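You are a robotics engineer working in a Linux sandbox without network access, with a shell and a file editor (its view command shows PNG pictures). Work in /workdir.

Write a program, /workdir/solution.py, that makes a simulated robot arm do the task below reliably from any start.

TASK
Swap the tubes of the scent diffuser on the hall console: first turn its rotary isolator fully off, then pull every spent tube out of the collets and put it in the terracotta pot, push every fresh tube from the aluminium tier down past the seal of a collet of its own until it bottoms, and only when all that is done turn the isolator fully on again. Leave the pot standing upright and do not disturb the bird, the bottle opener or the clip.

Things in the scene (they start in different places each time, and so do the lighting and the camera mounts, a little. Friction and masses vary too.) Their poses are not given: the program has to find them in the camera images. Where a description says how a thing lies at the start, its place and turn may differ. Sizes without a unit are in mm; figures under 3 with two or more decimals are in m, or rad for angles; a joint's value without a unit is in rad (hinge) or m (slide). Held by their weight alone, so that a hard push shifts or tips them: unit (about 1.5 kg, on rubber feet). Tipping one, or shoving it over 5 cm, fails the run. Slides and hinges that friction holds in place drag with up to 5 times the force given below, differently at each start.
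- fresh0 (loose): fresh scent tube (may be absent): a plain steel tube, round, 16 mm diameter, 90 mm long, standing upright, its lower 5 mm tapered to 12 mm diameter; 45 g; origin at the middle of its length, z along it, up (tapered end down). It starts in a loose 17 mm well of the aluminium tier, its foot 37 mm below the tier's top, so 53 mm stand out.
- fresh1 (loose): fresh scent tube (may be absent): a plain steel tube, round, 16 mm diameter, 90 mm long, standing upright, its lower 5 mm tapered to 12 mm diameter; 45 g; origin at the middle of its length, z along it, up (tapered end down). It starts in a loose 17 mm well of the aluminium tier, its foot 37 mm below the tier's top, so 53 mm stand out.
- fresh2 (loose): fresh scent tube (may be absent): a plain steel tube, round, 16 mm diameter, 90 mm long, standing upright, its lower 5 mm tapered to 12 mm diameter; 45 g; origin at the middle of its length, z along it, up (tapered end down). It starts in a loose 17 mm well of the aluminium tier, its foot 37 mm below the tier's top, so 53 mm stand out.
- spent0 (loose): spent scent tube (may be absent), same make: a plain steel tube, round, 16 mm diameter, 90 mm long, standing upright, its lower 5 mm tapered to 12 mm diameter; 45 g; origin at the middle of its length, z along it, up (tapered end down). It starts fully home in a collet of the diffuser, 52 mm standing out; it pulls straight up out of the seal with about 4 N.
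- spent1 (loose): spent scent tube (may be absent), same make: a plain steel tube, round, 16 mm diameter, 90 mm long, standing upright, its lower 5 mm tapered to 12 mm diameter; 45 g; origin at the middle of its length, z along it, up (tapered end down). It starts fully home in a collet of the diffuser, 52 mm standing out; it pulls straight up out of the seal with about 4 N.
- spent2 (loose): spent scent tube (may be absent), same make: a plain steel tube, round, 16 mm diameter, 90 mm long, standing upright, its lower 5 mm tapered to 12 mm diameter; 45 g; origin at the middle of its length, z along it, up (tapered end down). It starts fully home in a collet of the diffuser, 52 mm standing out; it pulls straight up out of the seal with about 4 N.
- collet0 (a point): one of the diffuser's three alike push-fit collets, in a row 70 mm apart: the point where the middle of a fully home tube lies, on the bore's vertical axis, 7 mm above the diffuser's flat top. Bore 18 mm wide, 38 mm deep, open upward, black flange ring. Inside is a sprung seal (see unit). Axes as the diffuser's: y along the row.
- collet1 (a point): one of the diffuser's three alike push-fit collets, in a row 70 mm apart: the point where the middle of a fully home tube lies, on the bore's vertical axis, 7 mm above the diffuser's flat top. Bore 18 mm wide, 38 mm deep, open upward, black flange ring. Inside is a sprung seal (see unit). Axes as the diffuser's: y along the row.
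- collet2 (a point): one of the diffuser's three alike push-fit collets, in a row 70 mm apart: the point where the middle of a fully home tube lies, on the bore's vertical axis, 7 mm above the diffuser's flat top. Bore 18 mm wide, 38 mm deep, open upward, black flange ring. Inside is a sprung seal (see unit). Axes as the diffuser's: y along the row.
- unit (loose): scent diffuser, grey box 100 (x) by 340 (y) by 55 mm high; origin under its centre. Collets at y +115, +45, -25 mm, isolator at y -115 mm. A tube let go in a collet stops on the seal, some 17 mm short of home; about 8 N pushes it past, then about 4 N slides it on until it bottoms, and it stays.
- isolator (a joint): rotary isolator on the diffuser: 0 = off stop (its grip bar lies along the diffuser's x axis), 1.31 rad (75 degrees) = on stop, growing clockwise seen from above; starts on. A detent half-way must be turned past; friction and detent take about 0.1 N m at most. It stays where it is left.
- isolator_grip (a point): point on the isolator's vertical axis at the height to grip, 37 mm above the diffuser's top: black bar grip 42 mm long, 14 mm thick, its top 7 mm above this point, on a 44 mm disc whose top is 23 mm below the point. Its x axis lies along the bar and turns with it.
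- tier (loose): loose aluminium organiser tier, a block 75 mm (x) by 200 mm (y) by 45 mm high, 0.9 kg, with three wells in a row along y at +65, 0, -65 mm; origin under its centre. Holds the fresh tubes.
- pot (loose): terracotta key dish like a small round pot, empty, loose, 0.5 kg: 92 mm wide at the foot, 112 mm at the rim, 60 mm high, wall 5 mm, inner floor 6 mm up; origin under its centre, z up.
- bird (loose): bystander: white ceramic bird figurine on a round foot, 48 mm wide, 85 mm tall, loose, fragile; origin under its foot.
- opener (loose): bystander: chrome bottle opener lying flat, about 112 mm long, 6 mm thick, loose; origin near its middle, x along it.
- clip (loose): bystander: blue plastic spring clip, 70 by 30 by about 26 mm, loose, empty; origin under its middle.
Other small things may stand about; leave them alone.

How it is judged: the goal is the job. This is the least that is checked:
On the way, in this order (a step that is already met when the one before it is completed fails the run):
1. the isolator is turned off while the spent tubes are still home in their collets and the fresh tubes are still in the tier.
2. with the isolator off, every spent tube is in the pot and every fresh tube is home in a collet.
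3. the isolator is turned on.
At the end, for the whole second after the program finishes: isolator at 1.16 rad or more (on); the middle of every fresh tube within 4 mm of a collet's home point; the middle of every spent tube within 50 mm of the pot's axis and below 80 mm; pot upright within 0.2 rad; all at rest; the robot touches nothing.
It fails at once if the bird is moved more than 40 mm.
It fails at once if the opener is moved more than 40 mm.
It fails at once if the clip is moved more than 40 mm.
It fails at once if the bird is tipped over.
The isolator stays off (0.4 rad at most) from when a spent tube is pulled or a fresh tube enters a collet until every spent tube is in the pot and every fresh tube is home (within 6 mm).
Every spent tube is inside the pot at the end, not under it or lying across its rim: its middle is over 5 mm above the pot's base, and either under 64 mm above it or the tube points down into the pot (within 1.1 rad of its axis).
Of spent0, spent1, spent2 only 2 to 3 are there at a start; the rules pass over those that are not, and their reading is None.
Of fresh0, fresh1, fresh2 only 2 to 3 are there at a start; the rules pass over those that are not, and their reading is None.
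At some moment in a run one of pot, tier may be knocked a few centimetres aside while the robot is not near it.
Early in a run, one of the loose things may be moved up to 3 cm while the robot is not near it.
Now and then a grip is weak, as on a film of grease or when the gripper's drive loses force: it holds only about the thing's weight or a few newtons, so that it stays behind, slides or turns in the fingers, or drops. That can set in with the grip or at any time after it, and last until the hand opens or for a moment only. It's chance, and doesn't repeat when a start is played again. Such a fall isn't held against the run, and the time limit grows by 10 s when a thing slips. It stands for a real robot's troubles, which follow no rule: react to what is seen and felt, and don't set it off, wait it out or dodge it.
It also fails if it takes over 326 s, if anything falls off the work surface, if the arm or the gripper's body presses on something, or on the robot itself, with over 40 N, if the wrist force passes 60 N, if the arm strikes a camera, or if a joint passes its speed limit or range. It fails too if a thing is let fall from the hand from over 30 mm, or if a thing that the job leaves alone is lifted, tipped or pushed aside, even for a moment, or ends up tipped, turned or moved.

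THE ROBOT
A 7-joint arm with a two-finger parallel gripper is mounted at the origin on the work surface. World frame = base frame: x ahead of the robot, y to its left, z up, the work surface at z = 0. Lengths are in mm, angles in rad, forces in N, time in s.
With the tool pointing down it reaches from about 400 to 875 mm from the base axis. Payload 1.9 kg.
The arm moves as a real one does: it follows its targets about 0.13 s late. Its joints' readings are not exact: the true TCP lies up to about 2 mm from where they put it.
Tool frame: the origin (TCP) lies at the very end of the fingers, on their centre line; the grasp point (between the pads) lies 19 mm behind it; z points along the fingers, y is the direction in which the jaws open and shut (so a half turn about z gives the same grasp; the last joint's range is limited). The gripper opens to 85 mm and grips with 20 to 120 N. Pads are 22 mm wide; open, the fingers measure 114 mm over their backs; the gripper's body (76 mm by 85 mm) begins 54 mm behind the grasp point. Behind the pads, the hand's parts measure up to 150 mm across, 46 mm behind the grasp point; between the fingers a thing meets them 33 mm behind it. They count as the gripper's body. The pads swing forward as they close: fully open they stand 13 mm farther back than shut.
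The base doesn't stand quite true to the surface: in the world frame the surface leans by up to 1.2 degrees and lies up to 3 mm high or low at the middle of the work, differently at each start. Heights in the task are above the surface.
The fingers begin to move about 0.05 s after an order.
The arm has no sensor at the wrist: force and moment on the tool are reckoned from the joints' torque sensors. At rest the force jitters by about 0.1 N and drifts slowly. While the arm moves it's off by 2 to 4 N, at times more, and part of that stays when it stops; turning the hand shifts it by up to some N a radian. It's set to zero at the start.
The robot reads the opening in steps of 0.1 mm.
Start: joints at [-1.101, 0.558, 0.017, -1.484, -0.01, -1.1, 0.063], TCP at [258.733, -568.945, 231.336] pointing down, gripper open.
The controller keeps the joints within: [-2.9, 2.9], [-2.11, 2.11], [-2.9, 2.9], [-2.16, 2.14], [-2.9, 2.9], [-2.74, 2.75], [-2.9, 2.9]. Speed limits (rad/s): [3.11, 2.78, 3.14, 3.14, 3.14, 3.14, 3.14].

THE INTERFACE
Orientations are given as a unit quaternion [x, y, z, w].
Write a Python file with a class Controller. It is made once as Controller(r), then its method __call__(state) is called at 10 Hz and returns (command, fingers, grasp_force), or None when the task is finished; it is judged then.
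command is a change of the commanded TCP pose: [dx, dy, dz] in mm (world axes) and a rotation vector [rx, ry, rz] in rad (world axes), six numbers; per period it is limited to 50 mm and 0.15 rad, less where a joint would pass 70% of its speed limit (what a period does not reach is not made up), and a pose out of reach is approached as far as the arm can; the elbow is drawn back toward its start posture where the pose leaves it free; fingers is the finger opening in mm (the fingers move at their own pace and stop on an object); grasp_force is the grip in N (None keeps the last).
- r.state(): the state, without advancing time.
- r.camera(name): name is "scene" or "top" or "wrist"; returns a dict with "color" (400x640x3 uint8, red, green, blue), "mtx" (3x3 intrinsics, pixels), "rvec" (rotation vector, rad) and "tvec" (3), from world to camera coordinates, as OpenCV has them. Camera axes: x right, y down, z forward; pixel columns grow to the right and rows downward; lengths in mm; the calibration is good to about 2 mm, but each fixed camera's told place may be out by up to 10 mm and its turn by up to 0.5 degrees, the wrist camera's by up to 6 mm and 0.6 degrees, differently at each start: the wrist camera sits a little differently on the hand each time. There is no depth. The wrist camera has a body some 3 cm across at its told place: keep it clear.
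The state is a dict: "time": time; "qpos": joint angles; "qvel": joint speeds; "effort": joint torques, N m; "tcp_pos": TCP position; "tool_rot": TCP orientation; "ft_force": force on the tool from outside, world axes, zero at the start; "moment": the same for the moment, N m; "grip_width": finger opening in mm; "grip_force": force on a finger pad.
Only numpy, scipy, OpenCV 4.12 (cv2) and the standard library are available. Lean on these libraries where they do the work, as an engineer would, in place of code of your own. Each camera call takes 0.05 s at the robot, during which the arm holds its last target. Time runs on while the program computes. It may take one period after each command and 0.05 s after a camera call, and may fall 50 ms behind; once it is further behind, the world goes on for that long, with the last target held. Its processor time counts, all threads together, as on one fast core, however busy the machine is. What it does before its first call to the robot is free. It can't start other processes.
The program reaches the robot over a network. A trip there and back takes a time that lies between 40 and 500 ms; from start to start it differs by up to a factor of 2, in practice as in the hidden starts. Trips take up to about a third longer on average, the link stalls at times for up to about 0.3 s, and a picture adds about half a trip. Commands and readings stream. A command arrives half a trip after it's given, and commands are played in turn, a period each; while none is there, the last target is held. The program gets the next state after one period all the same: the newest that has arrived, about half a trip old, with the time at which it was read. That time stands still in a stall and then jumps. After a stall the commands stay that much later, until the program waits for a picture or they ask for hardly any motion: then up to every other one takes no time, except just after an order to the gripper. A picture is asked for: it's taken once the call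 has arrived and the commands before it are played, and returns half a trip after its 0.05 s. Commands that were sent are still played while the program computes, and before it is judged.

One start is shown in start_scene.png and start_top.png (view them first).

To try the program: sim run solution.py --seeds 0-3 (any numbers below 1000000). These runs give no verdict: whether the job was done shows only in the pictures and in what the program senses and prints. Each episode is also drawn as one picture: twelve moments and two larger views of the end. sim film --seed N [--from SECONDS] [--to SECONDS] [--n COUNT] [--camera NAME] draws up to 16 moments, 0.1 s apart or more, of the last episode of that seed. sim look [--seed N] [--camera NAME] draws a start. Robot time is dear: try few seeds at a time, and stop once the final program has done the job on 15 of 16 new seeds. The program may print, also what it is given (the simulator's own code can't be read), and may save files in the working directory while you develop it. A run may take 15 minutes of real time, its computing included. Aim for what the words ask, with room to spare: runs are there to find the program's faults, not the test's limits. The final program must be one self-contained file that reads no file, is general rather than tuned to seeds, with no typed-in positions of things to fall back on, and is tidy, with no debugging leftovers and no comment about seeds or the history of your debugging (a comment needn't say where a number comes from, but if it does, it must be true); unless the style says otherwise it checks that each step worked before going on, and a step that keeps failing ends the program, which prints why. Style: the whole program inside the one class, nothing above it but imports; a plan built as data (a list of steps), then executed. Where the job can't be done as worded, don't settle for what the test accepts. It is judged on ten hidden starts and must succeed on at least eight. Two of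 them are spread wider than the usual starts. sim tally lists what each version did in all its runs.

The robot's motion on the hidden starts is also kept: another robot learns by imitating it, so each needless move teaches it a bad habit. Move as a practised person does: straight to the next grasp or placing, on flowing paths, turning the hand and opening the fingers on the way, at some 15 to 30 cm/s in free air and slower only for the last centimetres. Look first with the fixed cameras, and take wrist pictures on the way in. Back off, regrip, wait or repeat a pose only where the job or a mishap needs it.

View /workdir/start_scene.png

View /workdir/start_top.png

```bash
cd /workdir; ls -la; sim --help; sim run --help; sim look --help; sim film --help; nproc; python3 -V
```

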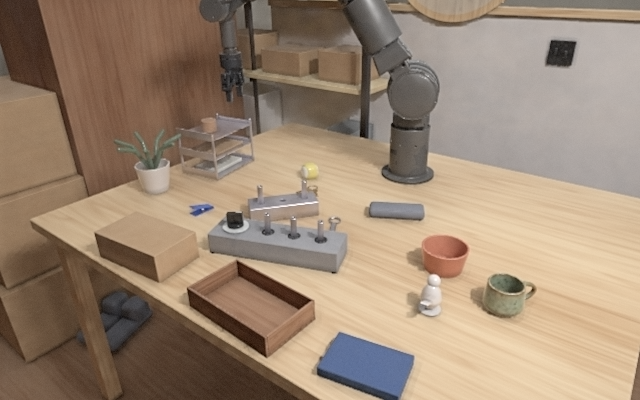

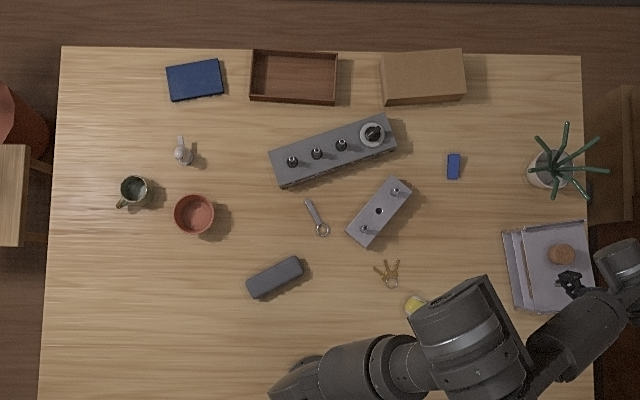

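```text
total 700
drwxr-xr-x  3 agent agent   4096 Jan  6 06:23 .
drwxr-xr-x 23 root  root    4096 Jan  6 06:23 ..
drwxr-xr-x  2 agent agent   4096 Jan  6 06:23 pics
-rw-r--r--  1 agent agent 340461 Jan  1  1970 start_scene.png
-rw-r--r--  1 agent agent 356956 Jan  1  1970 start_top.png
usage: sim [-h] {run,look,film,tally} ...

positional arguments:
  {run,look,film,tally}

options:
  -h, --help            show this help message and exit
usage: sim run [-h] [--seeds SEEDS] [--film] program

positional arguments:
  program

options:
  -h, --help     show this help message and exit
  --seeds SEEDS
  --film
usage: sim look [-h] [--seed SEED] [--camera CAMERA]

options:
  -h, --help       show this help message and exit
  --seed SEED
  --camera CAMERA
usage: sim film [-h] [--seed SEED] [--from START] [--to STOP] [--n N]
                [--camera CAMERA]

options:
  -h, --help       show this help message and exit
  --seed SEED
  --from START
  --to STOP
  --n N
  --camera CAMERA
4
Python 3.13.15
```

```bash
cd /workdir; for s in 1 2 3; do for c in top scene wrist; do sim look --seed $s --camera $c; done; done; ls -la pics; sim tally; python3 -c "import cv2,scipy,numpy;print(cv2.__version__,scipy.__version__,numpy.__version__)"; pip list 2>/dev/null
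```

```text
picture: /workdir/pics/look_1.png
picture: /workdir/pics/look_2.png
picture: /workdir/pics/look_3.png
picture: /workdir/pics/look_4.png
picture: /workdir/pics/look_5.png
picture: /workdir/pics/look_6.png
picture: /workdir/pics/look_7.png
picture: /workdir/pics/look_8.png
picture: /workdir/pics/look_9.png
total 3160
drwxr-xr-x 2 agent agent   4096 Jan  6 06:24 .
drwxr-xr-x 3 agent agent   4096 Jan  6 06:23 ..
-rw-r--r-- 1 agent agent 360647 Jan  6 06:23 look_1.png
-rw-r--r-- 1 agent agent 335419 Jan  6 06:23 look_2.png
-rw-r--r-- 1 agent agent 362144 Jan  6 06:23 look_3.png
-rw-r--r-- 1 agent agent 364016 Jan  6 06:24 look_4.png
-rw-r--r-- 1 agent agent 343002 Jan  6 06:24 look_5.png
-rw-r--r-- 1 agent agent 369633 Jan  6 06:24 look_6.png
-rw-r--r-- 1 agent agent 362311 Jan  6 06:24 look_7.png
-rw-r--r-- 1 agent agent 344365 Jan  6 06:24 look_8.png
-rw-r--r-- 1 agent agent 366328 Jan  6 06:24 look_9.png
no runs yet
4.12.0 1.16.1 2.3.5
```

```bash
cd /workdir; python3 -c "
import cv2,numpy as np
im=[cv2.imread(f'pics/look_{i}.png') for i in range(1,10)]
cv2.imwrite('m.png',np.vstack([np.hstack(im[3*i:3*i+3]) for i in range(3)]))"
```

View /workdir/m.png

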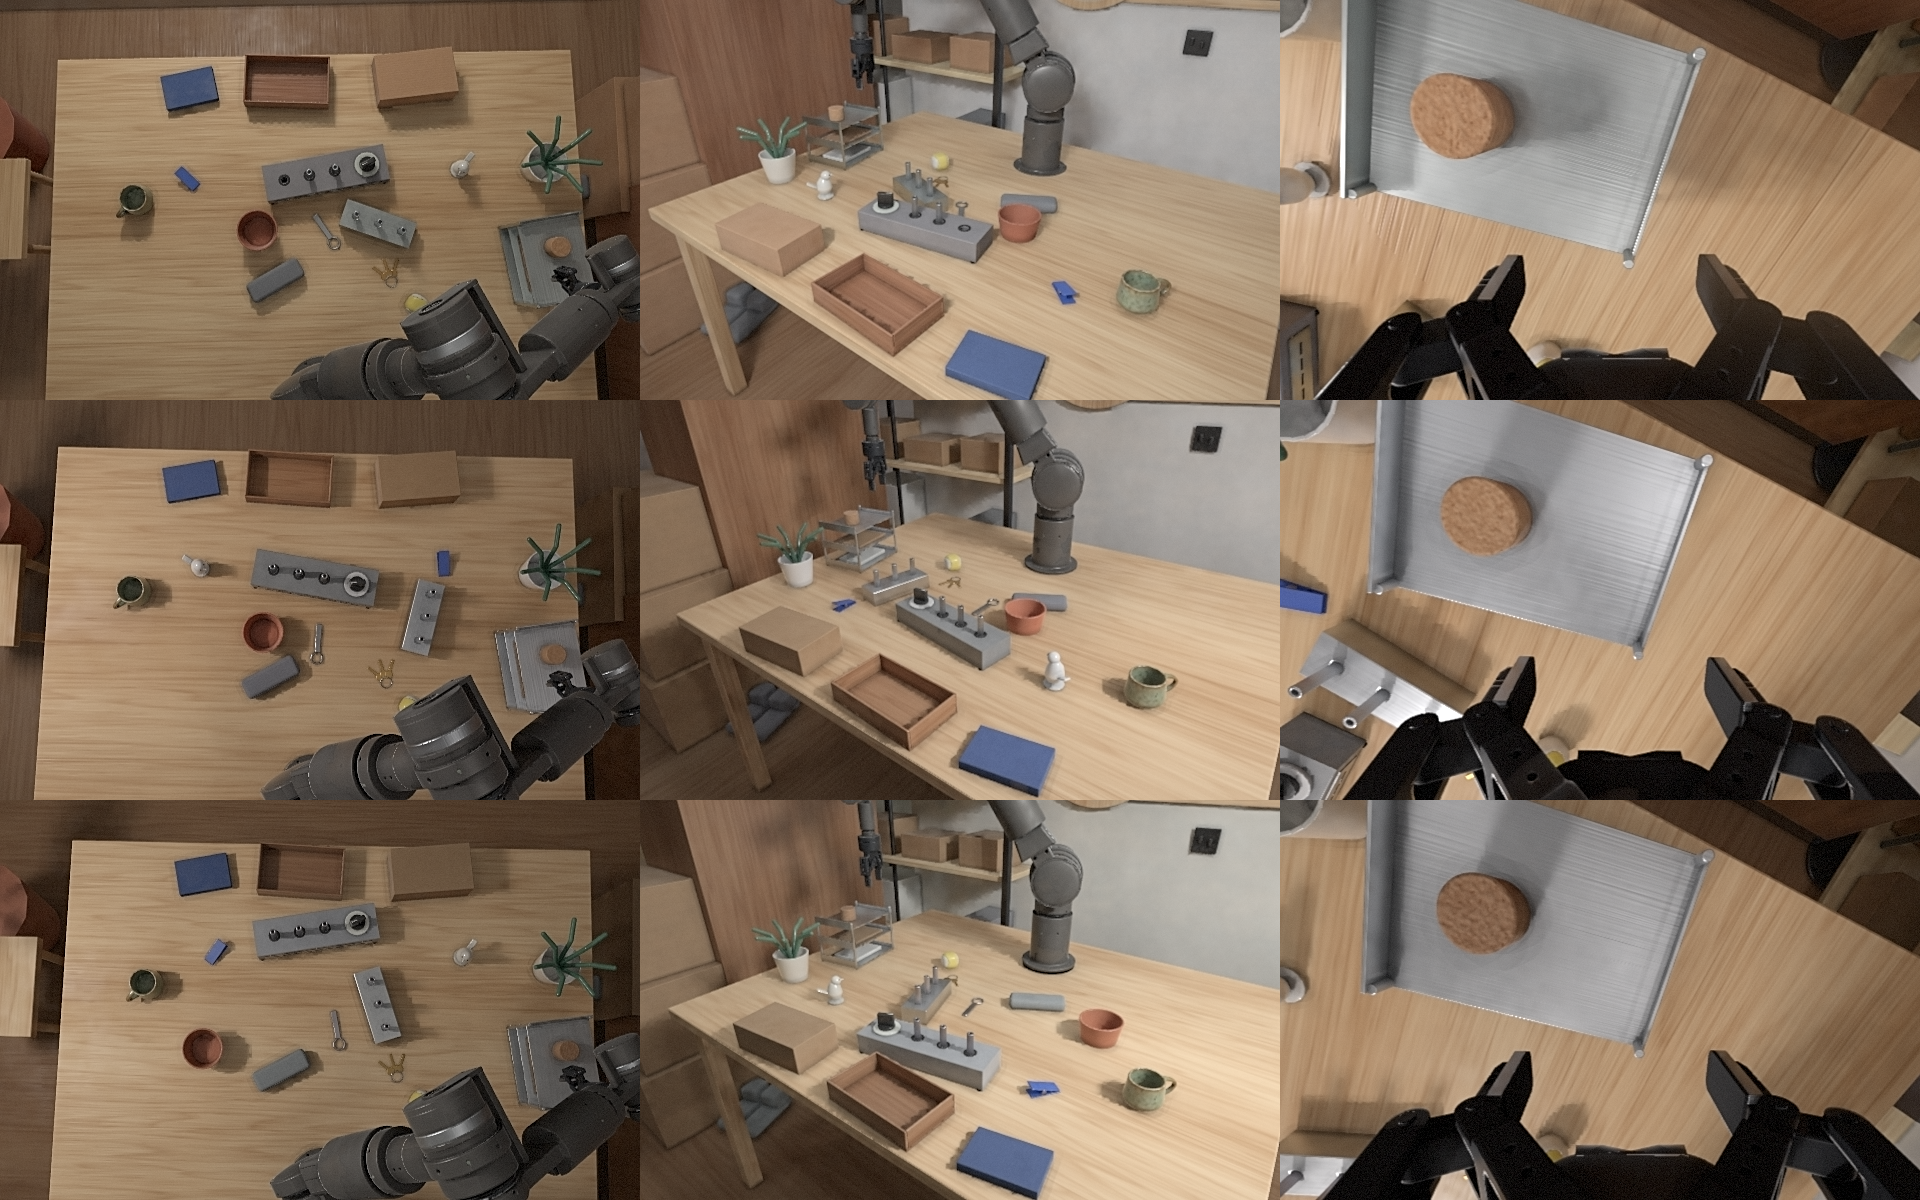

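```bash
cd /workdir; mkdir -p data dev; cat > dev/probe0.py <<'E'
import pickle, time, numpy as np, os
class Controller:
    def __init__(s,r): s.r=r
    def __call__(s,st):
        d={'state':st}
        for n in ('top','scene','wrist'):
            d[n]=s.r.camera(n); print(n,s.r.state()['time'])
        k=len([f for f in os.listdir('/workdir/data') if f.startswith('start')])
        name='/workdir/data/start_%d.pkl'%int(d['top']['color'].sum()%1000000)
        pickle.dump(d,open(name,'wb')); print(name)
        if k<2:
            print(st)
            for n in ('top','scene','wrist'): print({k:v for k,v in d[n].items() if k!='color'})
        return None
E
time sim run dev/probe0.py --seeds 0-1; ls data pics
```

```text
seed 0: ran (1.79 s)
  peaks (forces smoothed over 0.04 s; joint_speed as a share of its limit): {'wrist_N': 0.02, 'joint_speed': 0.0}
  printed:
    top 0.1333
    scene 0.2667
    wrist 0.45
    /workdir/data/start_331101.pkl
    {'time': 0.0, 'qpos': array([-1.10079708,  0.55886748,  0.01740804, -1.48482607, -0.01020593,
           -1.09961948,  0.06261357]), 'qvel': array([-0.00082434, -0.00021464, -0.00072806,  0.00048278,  0.00026775,
            0.00048207, -0.00015716]), 'effort': array([-3.46818455e-01, -5.01977970e+01, -2.47190106e+00,  1.50583796e+01,
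           -7.35267006e-01,  1.25339129e-02,  1.12773862e-02]), 'tcp_pos': array([ 258.6554044 , -568.59786748,  230.410214  ]), 'tool_rot': array([ 8.40823173e-01, -5.41309267e-01, -6.76713457e-04, -4.60244681e-04]), 'ft_force': array([0., 0., 0.]), 'moment': array([-0.00152784, -0.00098826, -0.00229811]), 'grip_force': 0.0, 'grip_width': 85.35}
    {'mtx': array([[545.66829306,   0.        , 316.55334985],
           [  0.        , 545.66829306, 204.31708138],
           [  0.        ,   0.        ,   1.        ]]), 'rvec': array([ 2.1507077 , -2.173907  ,  0.10439462]), 'tvec': array([   2.02237803,  506.24448327, 1464.73791974])}
    {'mtx': array([[460.18887605,   0.        , 322.14100384],
           [  0.        , 460.18887605, 200.15579358],
           [  0.        ,   0.        ,   1.        ]]), 'rvec': array([ 1.03718462,  2.13098105, -1.23569719]), 'tvec': array([ 281.02017482, -116.28498805, 1620.03368991])}
    {'mtx': array([[292.7560595 ,   0.        , 326.11209525],
           [  0.        , 292.7560595 , 196.62080258],
           [  0.        ,   0.        ,   1.        ]]), 'rvec': array([-0.64429587,  2.97574863,  0.45382269]), 'tvec': array([  6.9770165 , 558.7218197 , 565.01043984])}
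seed 1: ran (1.83 s)
  peaks (forces smoothed over 0.04 s; joint_speed as a share of its limit): {'wrist_N': 0.09, 'joint_speed': 0.0}
  printed:
    top 0.1333
    scene 0.3
    wrist 0.5
    /workdir/data/start_983713.pkl
    {'time': 0.0, 'qpos': array([-1.10082031,  0.55887038,  0.01738297, -1.48483351, -0.01020879,
           -1.09959588,  0.06259662]), 'qvel': array([-8.71342059e-04, -1.99855596e-04,  9.11063628e-04,  6.21462250e-04,
            4.47147818e-04,  6.76274299e-04, -1.10563417e-05]), 'effort': array([ 7.11301129e-01, -7.72659683e+01, -2.11674128e+00,  1.50364302e+01,
           -6.82812255e-01,  1.00796584e-02,  1.10733505e-02]), 'tcp_pos': array([ 258.62947252, -568.6117593 ,  230.40746391]), 'tool_rot': array([ 8.40816090e-01, -5.41320279e-01, -6.74862736e-04, -4.50223157e-04]), 'ft_force': array([0., 0., 0.]), 'moment': array([ 0.0022678 , -0.00518863,  0.00153511]), 'grip_force': 0.0, 'grip_width': 85.35}
    {'mtx': array([[545.66829306,   0.        , 316.55334985],
           [  0.        , 545.66829306, 204.31708138],
           [  0.        ,   0.        ,   1.        ]]), 'rvec': array([ 2.14732338, -2.19132154,  0.10145585]), 'tvec': array([  28.46468342,  497.25826395, 1486.30332461])}
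    {'mtx': array([[460.18887605,   0.        , 322.14100384],
           [  0.        , 460.18887605, 200.15579358],
           [  0.        ,   0.        ,   1.        ]]), 'rvec': array([ 1.04481287,  2.08619701, -1.26039103]), 'tvec': array([ 271.49568227, -125.67564574, 1601.34752558])}
    {'mtx': array([[292.7560595 ,   0.        , 326.11209525],
           [  0.        , 292.7560595 , 196.62080258],
           [  0.        ,   0.        ,   1.        ]]), 'rvec': array([-0.64438465,  2.97639885,  0.45179446]), 'tvec': array([  6.98940172, 559.12590551, 565.13940114])}
2 run
data:
start_331101.pkl
start_983713.pkl

pics:
look_1.png
look_2.png
look_3.png
look_4.png
look_5.png
look_6.png
look_7.png
look_8.png
look_9.png

real	0m12.715s
user	0m0.067s
sys	0m0.021s
```

```bash
cd /workdir; time sim run dev/probe0.py --seeds 2-23 | grep -E "pkl|wrist 0" | paste - - > data/index.txt; cat data/index.txt; python3 - <<'E'
import pickle,glob,cv2,numpy as np,os,re
from scipy.spatial.transform import Rotation as R
os.rename('data/start_331101.pkl','data/s0.pkl');os.rename('data/start_983713.pkl','data/s1.pkl')
for i,l in enumerate(open('data/index.txt')): os.rename(l.split()[-1],f'data/s{i+2}.pkl')
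np.set_printoptions(precision=3,suppress=True)
for i in range(4):
    d=pickle.load(open(f'data/s{i}.pkl','rb'))
    for n in('top','scene','wrist'):
        Rm=cv2.Rodrigues(d[n]['rvec'])[0];c=-Rm.T@d[n]['tvec'];print(n,c,Rm[2])
    T=R.from_quat(d['state']['tool_rot']).as_matrix()
    print(T.T@(c-d['state']['tcp_pos']));print(T.T@Rm.T)
print(T)
ims=[pickle.load(open(f'data/s{i}.pkl','rb'))['top']['color'][40:340,100:560,::-1] for i in range(4,24)]
cv2.imwrite('m.png',np.vstack([np.hstack(ims[4*i:4*i+4]) for i in range(5)]))
E
```

View /workdir/m.png

```text
    wrist 0.5417	    /workdir/data/start_254301.pkl
    wrist 0.4333	    /workdir/data/start_968702.pkl
    wrist 0.6083	    /workdir/data/start_740497.pkl
    wrist 0.6333	    /workdir/data/start_906626.pkl
    wrist 0.575	    /workdir/data/start_665522.pkl
    wrist 0.4833	    /workdir/data/start_521903.pkl
    wrist 0.6	    /workdir/data/start_344317.pkl
    wrist 0.55	    /workdir/data/start_876880.pkl
    wrist 0.6333	    /workdir/data/start_120949.pkl
    wrist 0.525	    /workdir/data/start_300622.pkl
    wrist 0.4	    /workdir/data/start_92452.pkl
    wrist 0.4	    /workdir/data/start_55264.pkl
    wrist 0.5667	    /workdir/data/start_519667.pkl
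    wrist 0.5167	    /workdir/data/start_597030.pkl
    wrist 0.4667	    /workdir/data/start_630509.pkl
    wrist 0.5	    /workdir/data/start_507032.pkl
    wrist 0.4667	    /workdir/data/start_972172.pkl
    wrist 0.6583	    /workdir/data/start_192607.pkl
    wrist 0.45	    /workdir/data/start_237069.pkl
    wrist 0.525	    /workdir/data/start_120039.pkl
    wrist 0.5083	    /workdir/data/start_392269.pkl
    wrist 0.4083	    /workdir/data/start_695676.pkl
top [ 348.22   -16.886 1510.034] [ 0.106  0.009 -0.994]
scene [1347.937  658.752  682.727] [-0.7   -0.522 -0.488]
wrist [ 296.366 -636.076  372.867] [-0.123  0.272 -0.955]
[  76.803   -6.399 -142.582]
[[-0.    -0.955 -0.296]
 [ 1.    -0.    -0.001]
 [ 0.001 -0.296  0.955]]
top [ 350.535   13.68  1527.78 ] [ 0.097  0.003 -0.995]
scene [1362.528  646.75   615.672] [-0.723 -0.519 -0.457]
wrist [ 296.292 -635.999  373.858] [-0.122  0.27  -0.955]
[  76.7     -6.393 -143.575]
[[-0.    -0.955 -0.295]
 [ 1.    -0.    -0.001]
 [ 0.001 -0.295  0.955]]
top [ 334.78     5.753 1534.134] [ 0.116 -0.005 -0.993]
scene [1363.391  666.524  666.546] [-0.693 -0.534 -0.485]
wrist [ 296.332 -635.978  373.857] [-0.122  0.27  -0.955]
[  76.693   -6.391 -143.569]
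[[-0.    -0.955 -0.295]
 [ 1.    -0.    -0.001]
 [ 0.001 -0.295  0.955]]
top [ 322.317    1.675 1529.801] [ 0.106  0.011 -0.994]
scene [1353.034  657.325  675.086] [-0.689 -0.532 -0.493]
wrist [ 296.342 -635.978  373.855] [-0.122  0.27  -0.955]
[  76.698   -6.395 -143.575]
[[-0.    -0.955 -0.295]
 [ 1.    -0.    -0.001]
 [ 0.001 -0.295  0.955]]
[[ 0.414 -0.91  -0.001]
 [-0.91  -0.414  0.002]
 [-0.002 -0.    -1.   ]]

real	1m31.740s
user	0m0.081s
sys	0m0.030s
```

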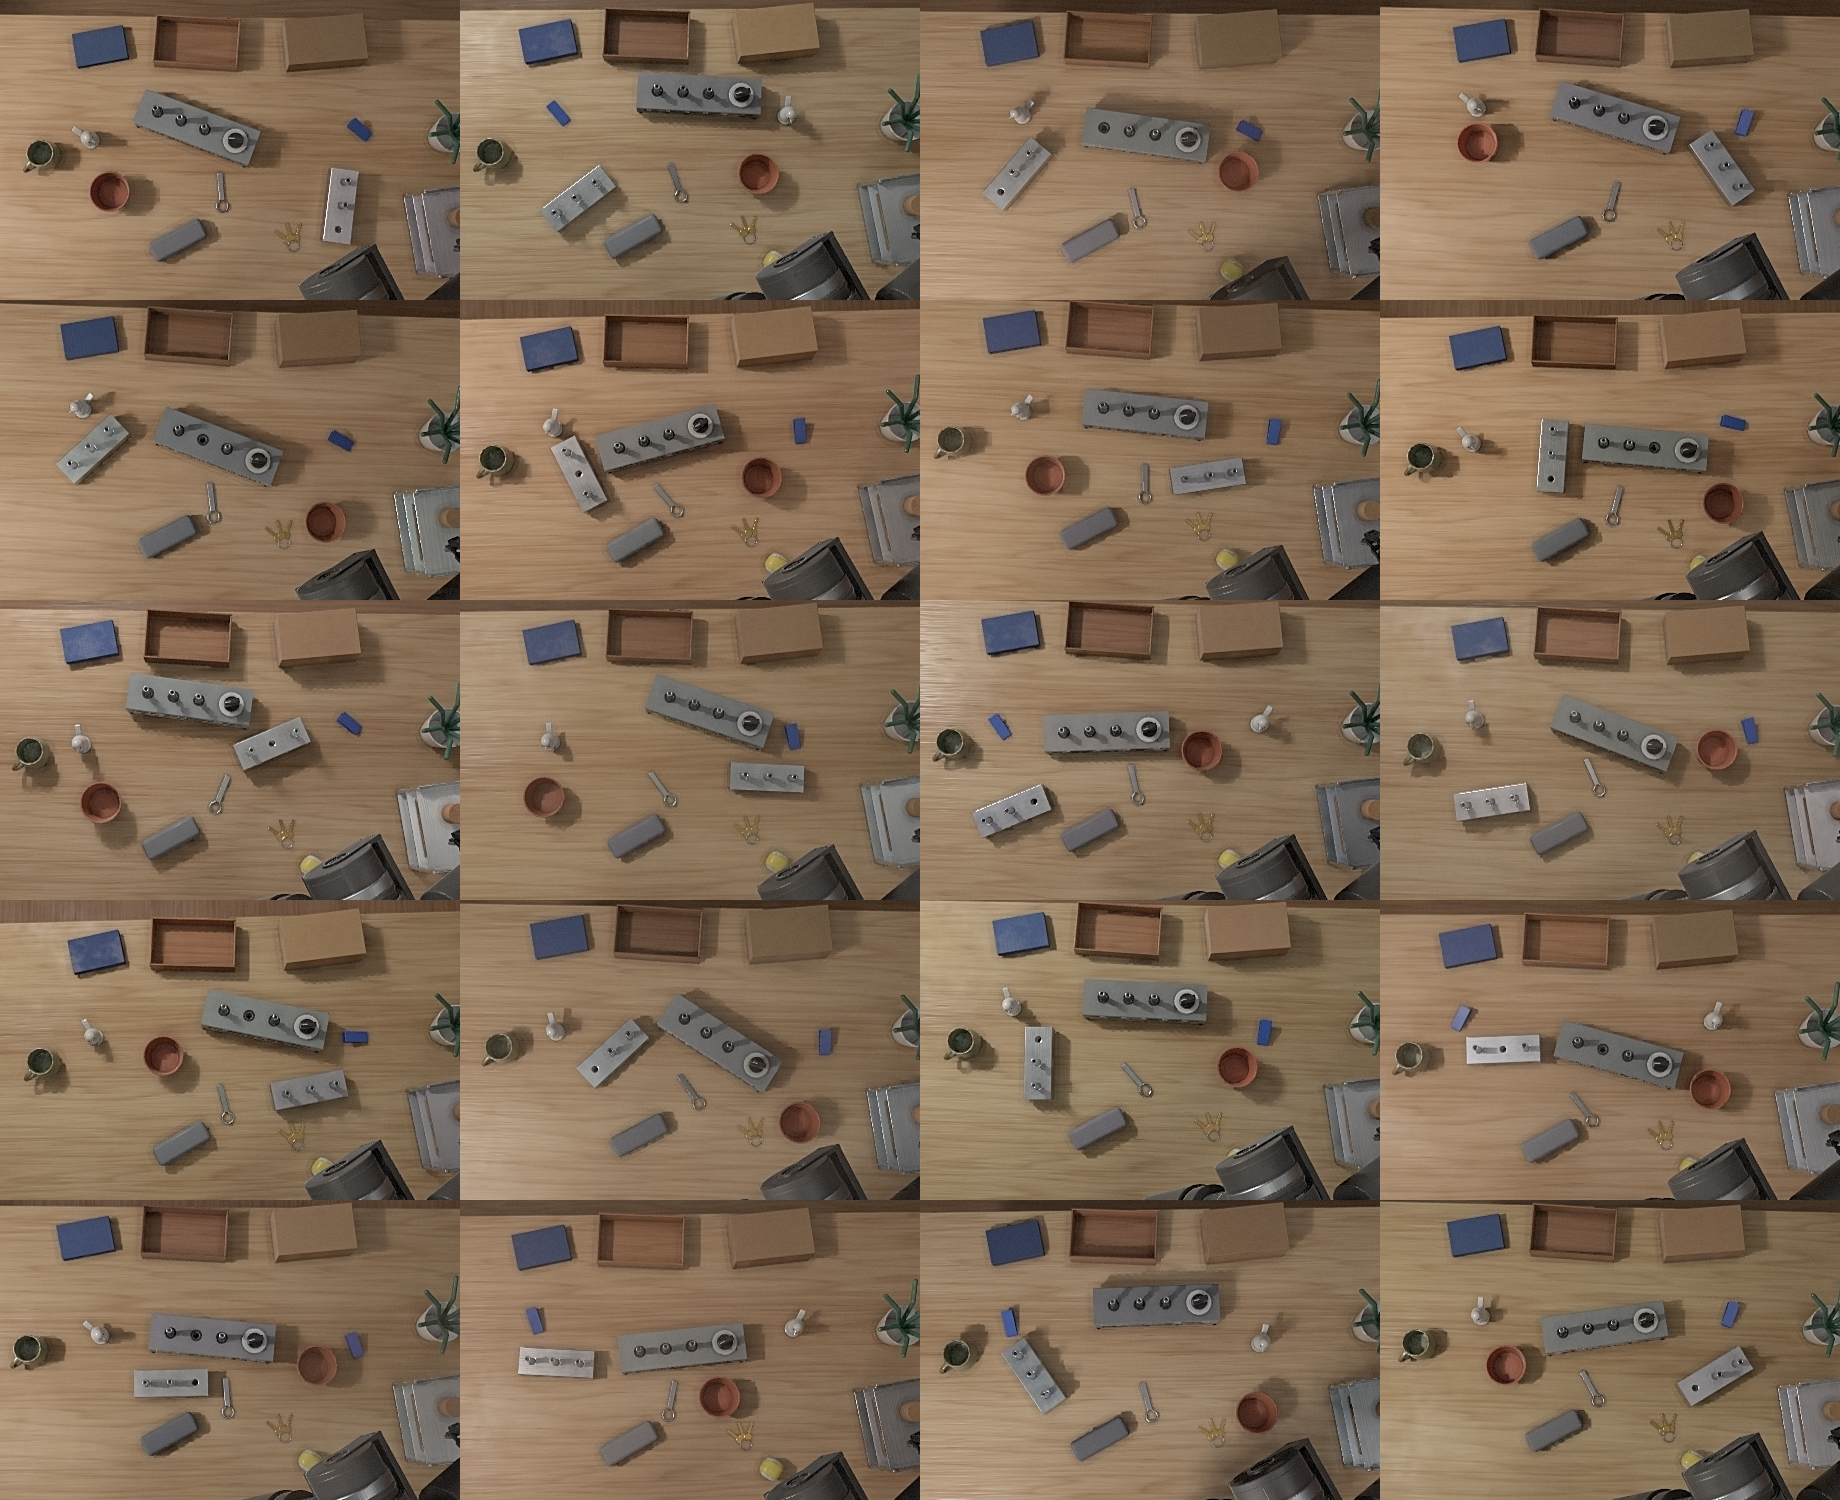

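```bash
cd /workdir; python3 - <<'E'
import pickle,cv2,numpy as np
ims=[cv2.resize(pickle.load(open(f'data/s{i}.pkl','rb'))[c]['color'][a:b,l:r,::-1],None,fx=3,fy=3,interpolation=cv2.INTER_CUBIC) for i in (0,9) for c,a,b,l,r in(('top',100,300,150,450),('scene',130,330,180,480))]
cv2.imwrite('m.png',np.vstack([np.hstack(ims[2*i:2*i+2]) for i in range(2)]))
E
```

View /workdir/m.png

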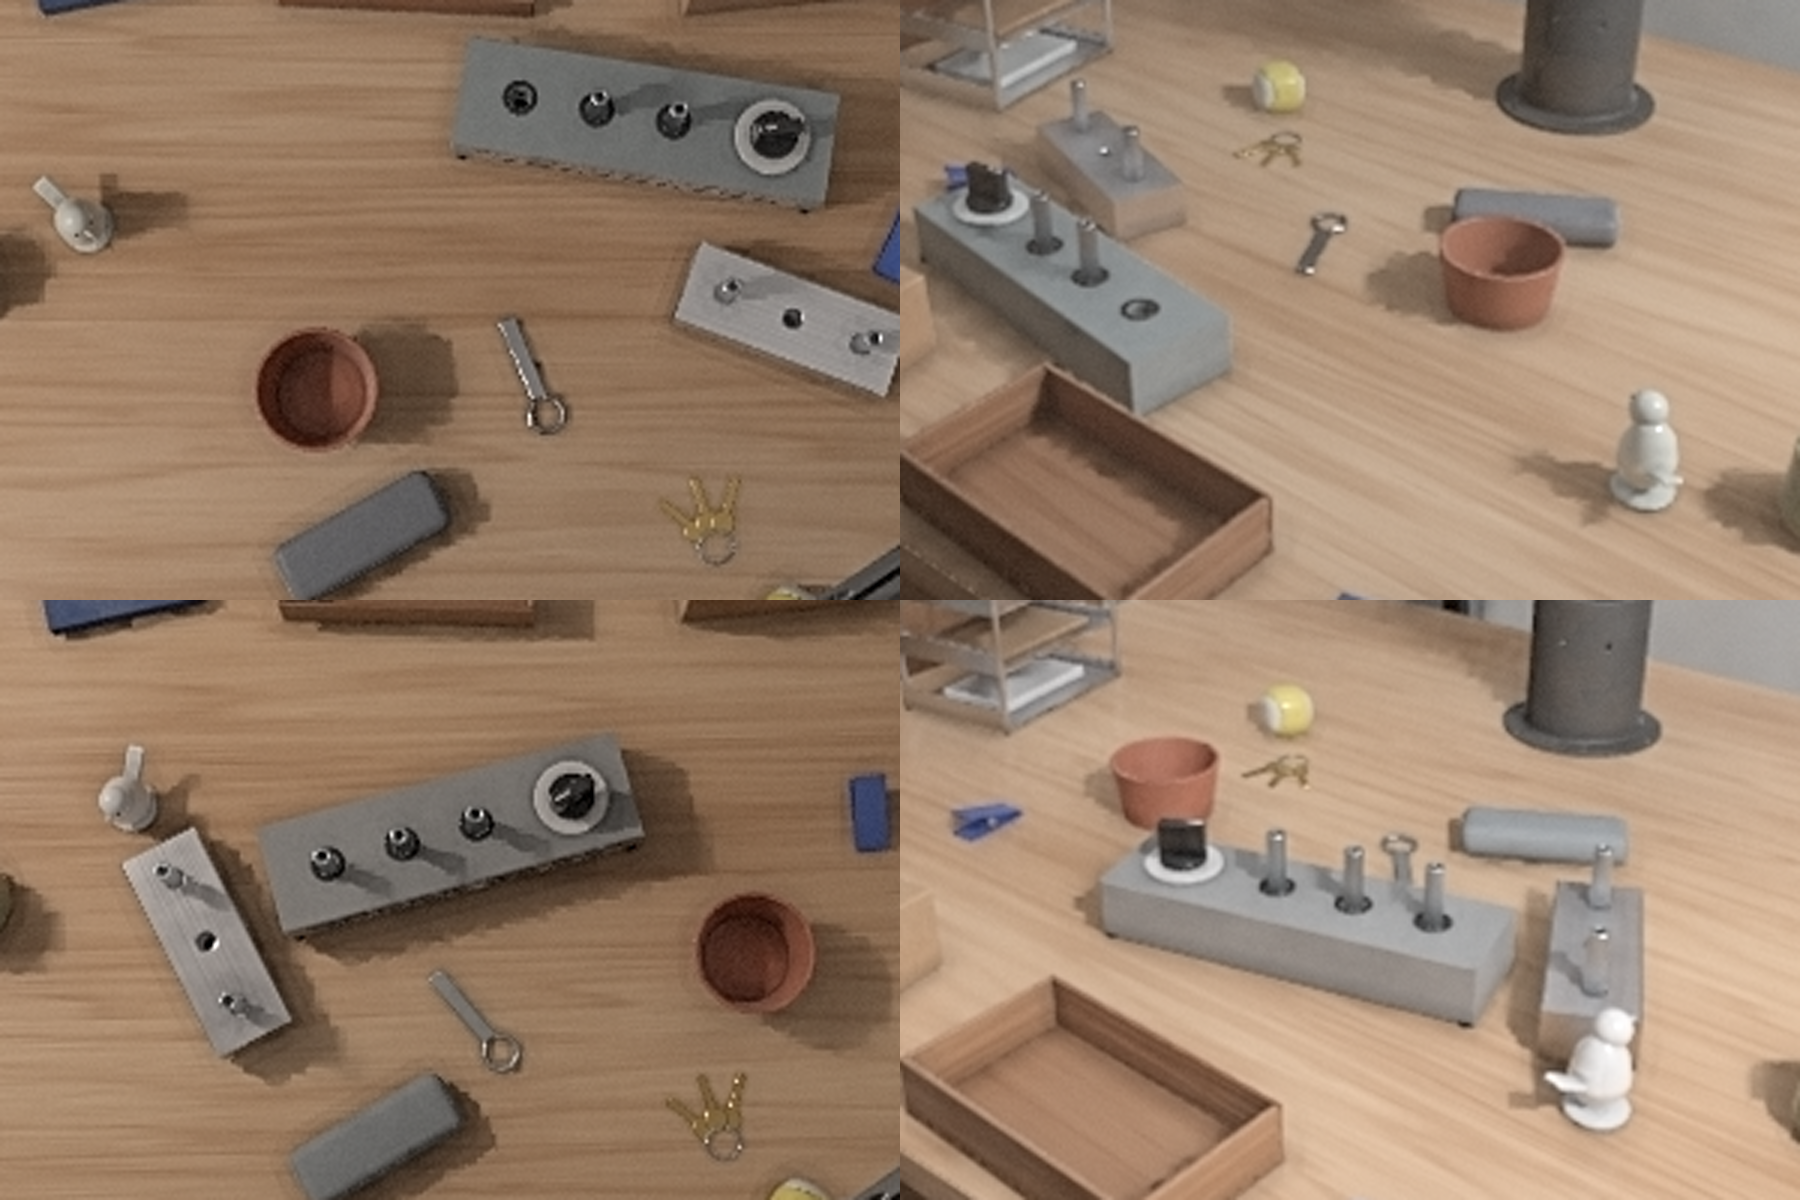

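```bash
cd /workdir; cat > dev/coarse.py <<'E'
import cv2,numpy as np
def plan_view(pic,z,res,x0=250,x1=950,y0=-650,y1=650):
    Rm=cv2.Rodrigues(pic['rvec'])[0]
    A=np.array([[res,0,x0],[0,res,y0],[0,0,z]],float)
    M=Rm@A; M[:,2]+=pic['tvec']
    return cv2.warpPerspective(pic['color'],pic['mtx']@M,(int((x1-x0)/res),int((y1-y0)/res)),flags=cv2.INTER_LINEAR|cv2.WARP_INVERSE_MAP),np.array([x0,y0])
def grey(img):
    f=cv2.GaussianBlur(img.astype(np.float32),(0,0),0.7)+4
    warm=(f[...,0]-f[...,2])/f.sum(2)
    w=np.median(warm)
    return np.clip((0.7*w-abs(warm))/(0.25*w),0,1)
def box(g,org,res,size,step=5):
    n=int((np.hypot(*size)/2+25)/res); u,v=np.meshgrid(*[np.arange(-n,n+1)*res]*2)
    best=(-9,)
    for a in np.radians(np.arange(-90,90,step)):
        d=np.maximum(abs(u*np.cos(a)+v*np.sin(a))-size[0]/2,abs(-u*np.sin(a)+v*np.cos(a))-size[1]/2)
        i=(d<0).astype(np.float32);o=((d>4)&(d<20)).astype(np.float32)
        s=cv2.filter2D(g,-1,i/i.sum()-o/o.sum(),borderType=cv2.BORDER_REPLICATE)
        _,m,_,l=cv2.minMaxLoc(s)
        if m>best[0]: best=(m,org+np.array(l)*res,a)
    return best
def coarse(pic):
    res=4
    im,org=plan_view(pic,50,res); g=grey(im)
    su,pu,au=box(g,org,res,(100,340))
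    g2=g.copy()
    cv2.fillConvexPoly(g2,np.int32(cv2.boxPoints((tuple((pu-org)/res),(110/res,350/res),np.degrees(au)))),0)
    st,pt,at=box(g2,org,res,(75,200))
    im,org=plan_view(pic,60,res)
    f=im.astype(np.float32)+4; red=(f[...,0]-f[...,1])/f.sum(2)-(f[...,1]-f[...,2])/f.sum(2)
    u,v=np.meshgrid(*[np.arange(-20,21)*res]*2);d=np.hypot(u,v)
    i=(d<56).astype(np.float32);o=((d>60)&(d<76)).astype(np.float32)
    s=cv2.filter2D(red,-1,i/i.sum()-o/o.sum(),borderType=cv2.BORDER_REPLICATE)
    _,m,_,l=cv2.minMaxLoc(s)
    return (su,pu,au),(st,pt,at),(m,org+np.array(l)*res),g,red
if __name__=='__main__':
    import pickle,time
    o=[]
    for k in range(24):
        p=pickle.load(open(f'data/s{k}.pkl','rb'))['top'];t=time.process_time()
        U,T,P,g,red=coarse(p);print(k,U,T,P,time.process_time()-t)
        v=cv2.cvtColor(np.uint8(g*200),cv2.COLOR_GRAY2BGR);v[...,2]=np.maximum(v[...,2],np.uint8(np.clip(red*1500,0,255)))
        org=np.array([250,-650])
        for (s,c,a),sz in((U,(25,85)),(T,(19,50))): cv2.polylines(v,[np.int32(cv2.boxPoints((tuple((c-org)/4),sz,np.degrees(a))))],1,(0,255,0))
        cv2.circle(v,tuple(np.int32((P[1]-org)/4)),14,(255,255,0));o.append(v)
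    cv2.imwrite('m.png',np.vstack([np.hstack(o[8*i:8*i+8]) for i in range(3)]))
E
python3 dev/coarse.py
```

View /workdir/m.png

```text
0 (0.974325954914093, array([ 678, -138]), np.float64(-0.17453292519943295)) (0.9843428134918213, array([ 498, -262]), np.float64(-0.3490658503988659)) (0.1112338975071907, array([438, 158])) 0.530998895
1 (0.9830518364906311, array([582,  -6]), np.float64(0.17453292519943295)) (0.9783015847206116, array([ 442, -146]), np.float64(-0.3490658503988659)) (0.1359724998474121, array([430, 182])) 0.570274012
2 (0.9845315217971802, array([586,   6]), np.float64(-0.17453292519943295)) (0.9796419143676758, array([ 478, -294]), np.float64(1.3089969389957472)) (0.14423145353794098, array([430, 142])) 0.5401003500000001
3 (0.9771333336830139, array([690,  26]), np.float64(0.17453292519943295)) (0.9830735921859741, array([ 482, -146]), np.float64(-1.2217304763960306)) (0.12680889666080475, array([354, 322])) 0.5928156630000001
4 (0.9923303127288818, array([606,  78]), np.float64(-0.3490658503988659)) (0.9682492017745972, array([ 394, -318]), np.float64(1.3962634015954636)) (0.14474868774414062, array([426, 306])) 0.5795101279999999
5 (0.972541868686676, array([682, -66]), np.float64(-0.08726646259971647)) (0.9842214584350586, array([406, 266]), np.float64(0.6108652381980153)) (0.1323995143175125, array([ 462, -218])) 0.6411101440000002
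6 (0.9279362559318542, array([586, -34]), np.float64(-0.08726646259971647)) (0.9769604206085205, array([474, 318]), np.float64(0.8726646259971648)) (0.09915901720523834, array([ 490, -282])) 0.6387532040000004
7 (0.9711394309997559, array([634, -22]), np.float64(-0.2617993877991494)) (0.9928721189498901, array([ 502, -314]), np.float64(-0.9599310885968813)) (0.13353273272514343, array([546, 342])) 0.6498098480000003
8 (0.9954894781112671, array([550, -14]), np.float64(-0.3490658503988659)) (0.9887992143630981, array([534, 326]), np.float64(0.7853981633974483)) (0.11572999507188797, array([ 350, -310])) 0.6497070790000006
9 (0.9807127118110657, array([590,  50]), np.float64(0.2617993877991494)) (0.9780685305595398, array([498, 274]), np.float64(-1.1344640137963142)) (0.11586429923772812, array([ 470, -222])) 0.4872190060000001
10 (0.9952071905136108, array([618, -22]), np.float64(-0.08726646259971647)) (0.9900990724563599, array([ 450, -198]), np.float64(0.17453292519943295)) (0.08955536782741547, array([442, 242])) 0.45387329199999993
11 (0.9912954568862915, array([ 538, -114]), np.float64(-0.08726646259971647)) (0.9732089638710022, array([518, 142]), np.float64(1.4835298641951802)) (0.12923608720302582, array([ 382, -322])) 0.5273136740000002
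12 (0.8997350931167603, array([682,  82]), np.float64(-0.17453292519943295)) (0.9751479625701904, array([ 562, -146]), np.float64(0.4363323129985824)) (0.11179628223180771, array([394, 314])) 0.5757513759999995
13 (0.9793227314949036, array([654, -78]), np.float64(-0.3490658503988659)) (0.9827712774276733, array([ 466, -230]), np.float64(-0.08726646259971647)) (0.07938852161169052, array([418, 374])) 0.5392790099999996
14 (0.9649506211280823, array([566,  90]), np.float64(0.08726646259971647)) (0.9833803772926331, array([346, 338]), np.float64(0.4363323129985824)) (0.1346958875656128, array([ 518, -170])) 0.4707454989999995
15 (0.9810054898262024, array([574, -22]), np.float64(-0.3490658503988659)) (0.9899610877037048, array([382, 310]), np.float64(0.17453292519943295)) (0.11202916502952576, array([ 530, -298])) 0.47294841799999965
16 (0.9459401369094849, array([ 630, -126]), np.float64(-0.2617993877991494)) (0.9872511029243469, array([ 434, -238]), np.float64(0.17453292519943295)) (0.13118954002857208, array([534, 154])) 0.42017969599999994
17 (0.9384655952453613, array([542, -82]), np.float64(-0.5235987755982988)) (0.976132333278656, array([510, 206]), np.float64(0.7853981633974483)) (0.09939786046743393, array([ 330, -298])) 0.4329881429999993
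18 (0.9551874399185181, array([658,   6]), np.float64(0.0)) (0.9944806694984436, array([478, 294]), np.float64(-1.5707963267948966)) (0.16162918508052826, array([ 478, -250])) 0.484697044999999
19 (0.995956301689148, array([542, -54]), np.float64(-0.2617993877991494)) (0.978003203868866, array([554, 258]), np.float64(0.08726646259971647)) (0.10663894563913345, array([ 446, -302])) 0.5494576630000001
20 (0.9821162223815918, array([558,  -6]), np.float64(-0.08726646259971647)) (0.9835436344146729, array([434, 106]), np.float64(0.0)) (0.07353679835796356, array([ 482, -294])) 0.5895943209999999
21 (0.9937788248062134, array([566, -18]), np.float64(0.08726646259971647)) (0.969738781452179, array([534, 322]), np.float64(-0.08726646259971647)) (0.10837960243225098, array([ 430, -114])) 0.4429598860000006
22 (0.961708128452301, array([658, -38]), np.float64(0.0)) (0.9797950387001038, array([470, 294]), np.float64(-0.9599310885968813)) (0.1298321932554245, array([ 362, -298])) 0.48031492500000006
23 (0.9866856932640076, array([586, -18]), np.float64(0.17453292519943295)) (0.9807367920875549, array([ 458, -326]), np.float64(0.5235987755982988)) (0.13995522260665894, array([478, 246])) 0.4039866599999993
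```

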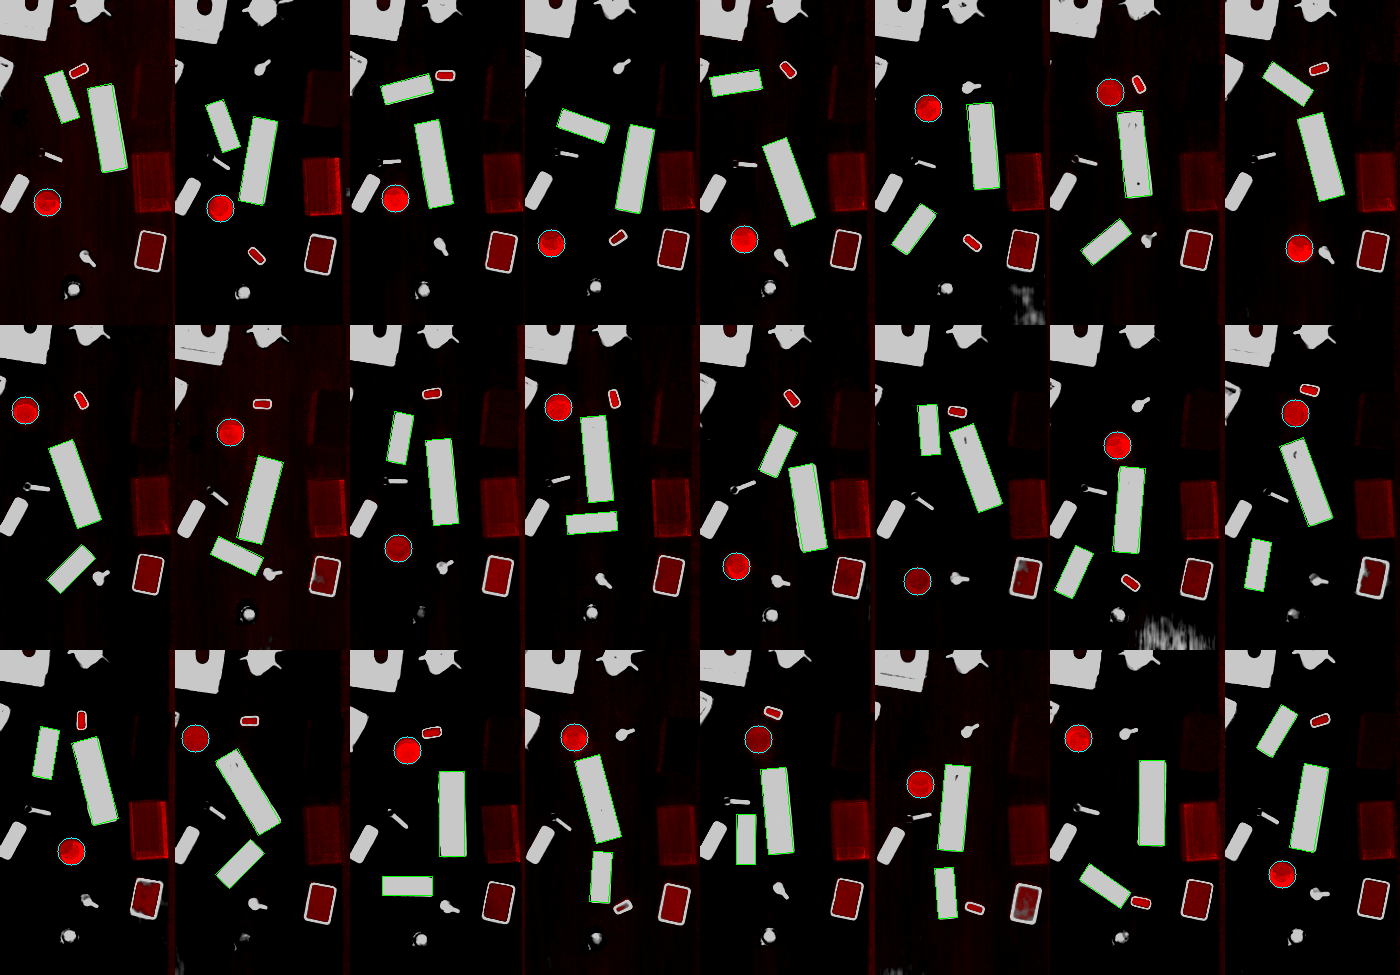

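```bash
cd /workdir; (cat dev/coarse.py | sed '/^if __name__/,$d'; cat <<'E'
import pickle
from scipy.spatial.transform import Rotation as R
class Controller:
    def __init__(s,r): s.r=r; s.g=None; s.log=[]; s.pics=[]; s.w=85
    def __call__(s,st):
        s.st=st
        if s.g is None:
            s.p=st['tcp_pos'].copy(); s.R=R.from_quat(st['tool_rot']); s.g=s.run()
        c=next(s.g,None)
        s.log.append((st,s.p.copy(),s.R.as_quat()))
        if c is None:
            pickle.dump((s.log,s.pics),open('/workdir/data/fly_%d.pkl'%s.id,'wb'));print(s.id); return None
        return c,s.w,40
    def go(s,p,yaw,tilt=0):
        R1=R.from_euler('z',yaw)*R.from_euler('x',np.pi)*R.from_euler('y',tilt); p=np.array(p,float)
        dp=p-s.p; dr=(R1*s.R.inv()).as_rotvec()
        n=int(max(np.linalg.norm(dp)/18,np.linalg.norm(dr)/0.07,4))+1
        f=np.diff(0.5-0.5*np.cos(np.linspace(0,np.pi,n+1)))
        for k in f:
            s.p=s.p+k*dp; s.R=R.from_rotvec(k*dr)*s.R
            yield np.r_[k*dp,k*dr]
    def snap(s,tag,wait=0):
        for i in range(wait): yield np.zeros(6)
        s.pics.append((tag,s.r.camera('wrist'),s.r.state()))
    def run(s):
        top=s.r.camera('top'); s.id=int(top['color'].sum()%1000000); s.pics.append(('top',top,s.st))
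        yield from s.snap('start')
        U,T,P,_,_=coarse(top); a=U[2]; ey=np.array([-np.sin(a),np.cos(a)])
        iso=U[1]-115*ey
        yield from s.go([*iso,230],a-1.31); yield from s.snap('iso')
        s.w=40
        yield from s.go([*iso,150],a-1.31); yield from s.snap('iso'); yield from s.snap('iso',5)
        yield from s.go([*iso,150],a); yield from s.snap('iso',3)
        s.w=32
        for y in(-25,45,115):
            yield from s.go([*(U[1]+y*ey),140],a); yield from s.snap('col')
        s.w=16
        yield from s.go([*(U[1]+45*ey),140],a+1.5); yield from s.snap('col',3)
        s.w=0
        yield from s.go([*(U[1]+45*ey),140],a+2.6); yield from s.snap('col',3)
        s.w=32
        yield from s.go([*P[1],200],a); yield from s.snap('pot')
        yield from s.go([*T[1],200],a); yield from s.snap('tier')
        et=np.array([-np.sin(T[2]),np.cos(T[2])])
        for y in (-65,65):
            yield from s.go([*(T[1]+y*et),135],a); yield from s.snap('tier')
        s.pics.append(('top',s.r.camera('top'),s.st))
E
) > dev/probe1.py; time sim run dev/probe1.py --seeds 0-1
```

```text
seed 0: ran (24.1 s, 0.13 s of it while the program computed)
  peaks (forces smoothed over 0.04 s; joint_speed as a share of its limit): {'wrist_N': 1.67, 'joint_speed': 0.35}
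  printed:
    331101
seed 1: ran (23.89 s, 0.13 s of it while the program computed)
  peaks (forces smoothed over 0.04 s; joint_speed as a share of its limit): {'wrist_N': 1.61, 'joint_speed': 0.33}
  printed:
    983713
seed 0 drawn, picture: /workdir/pics/film_26_0.png
seed 1 drawn, picture: /workdir/pics/film_26_1.png
2 run

real	1m43.548s
user	0m0.047s
sys	0m0.039s
```

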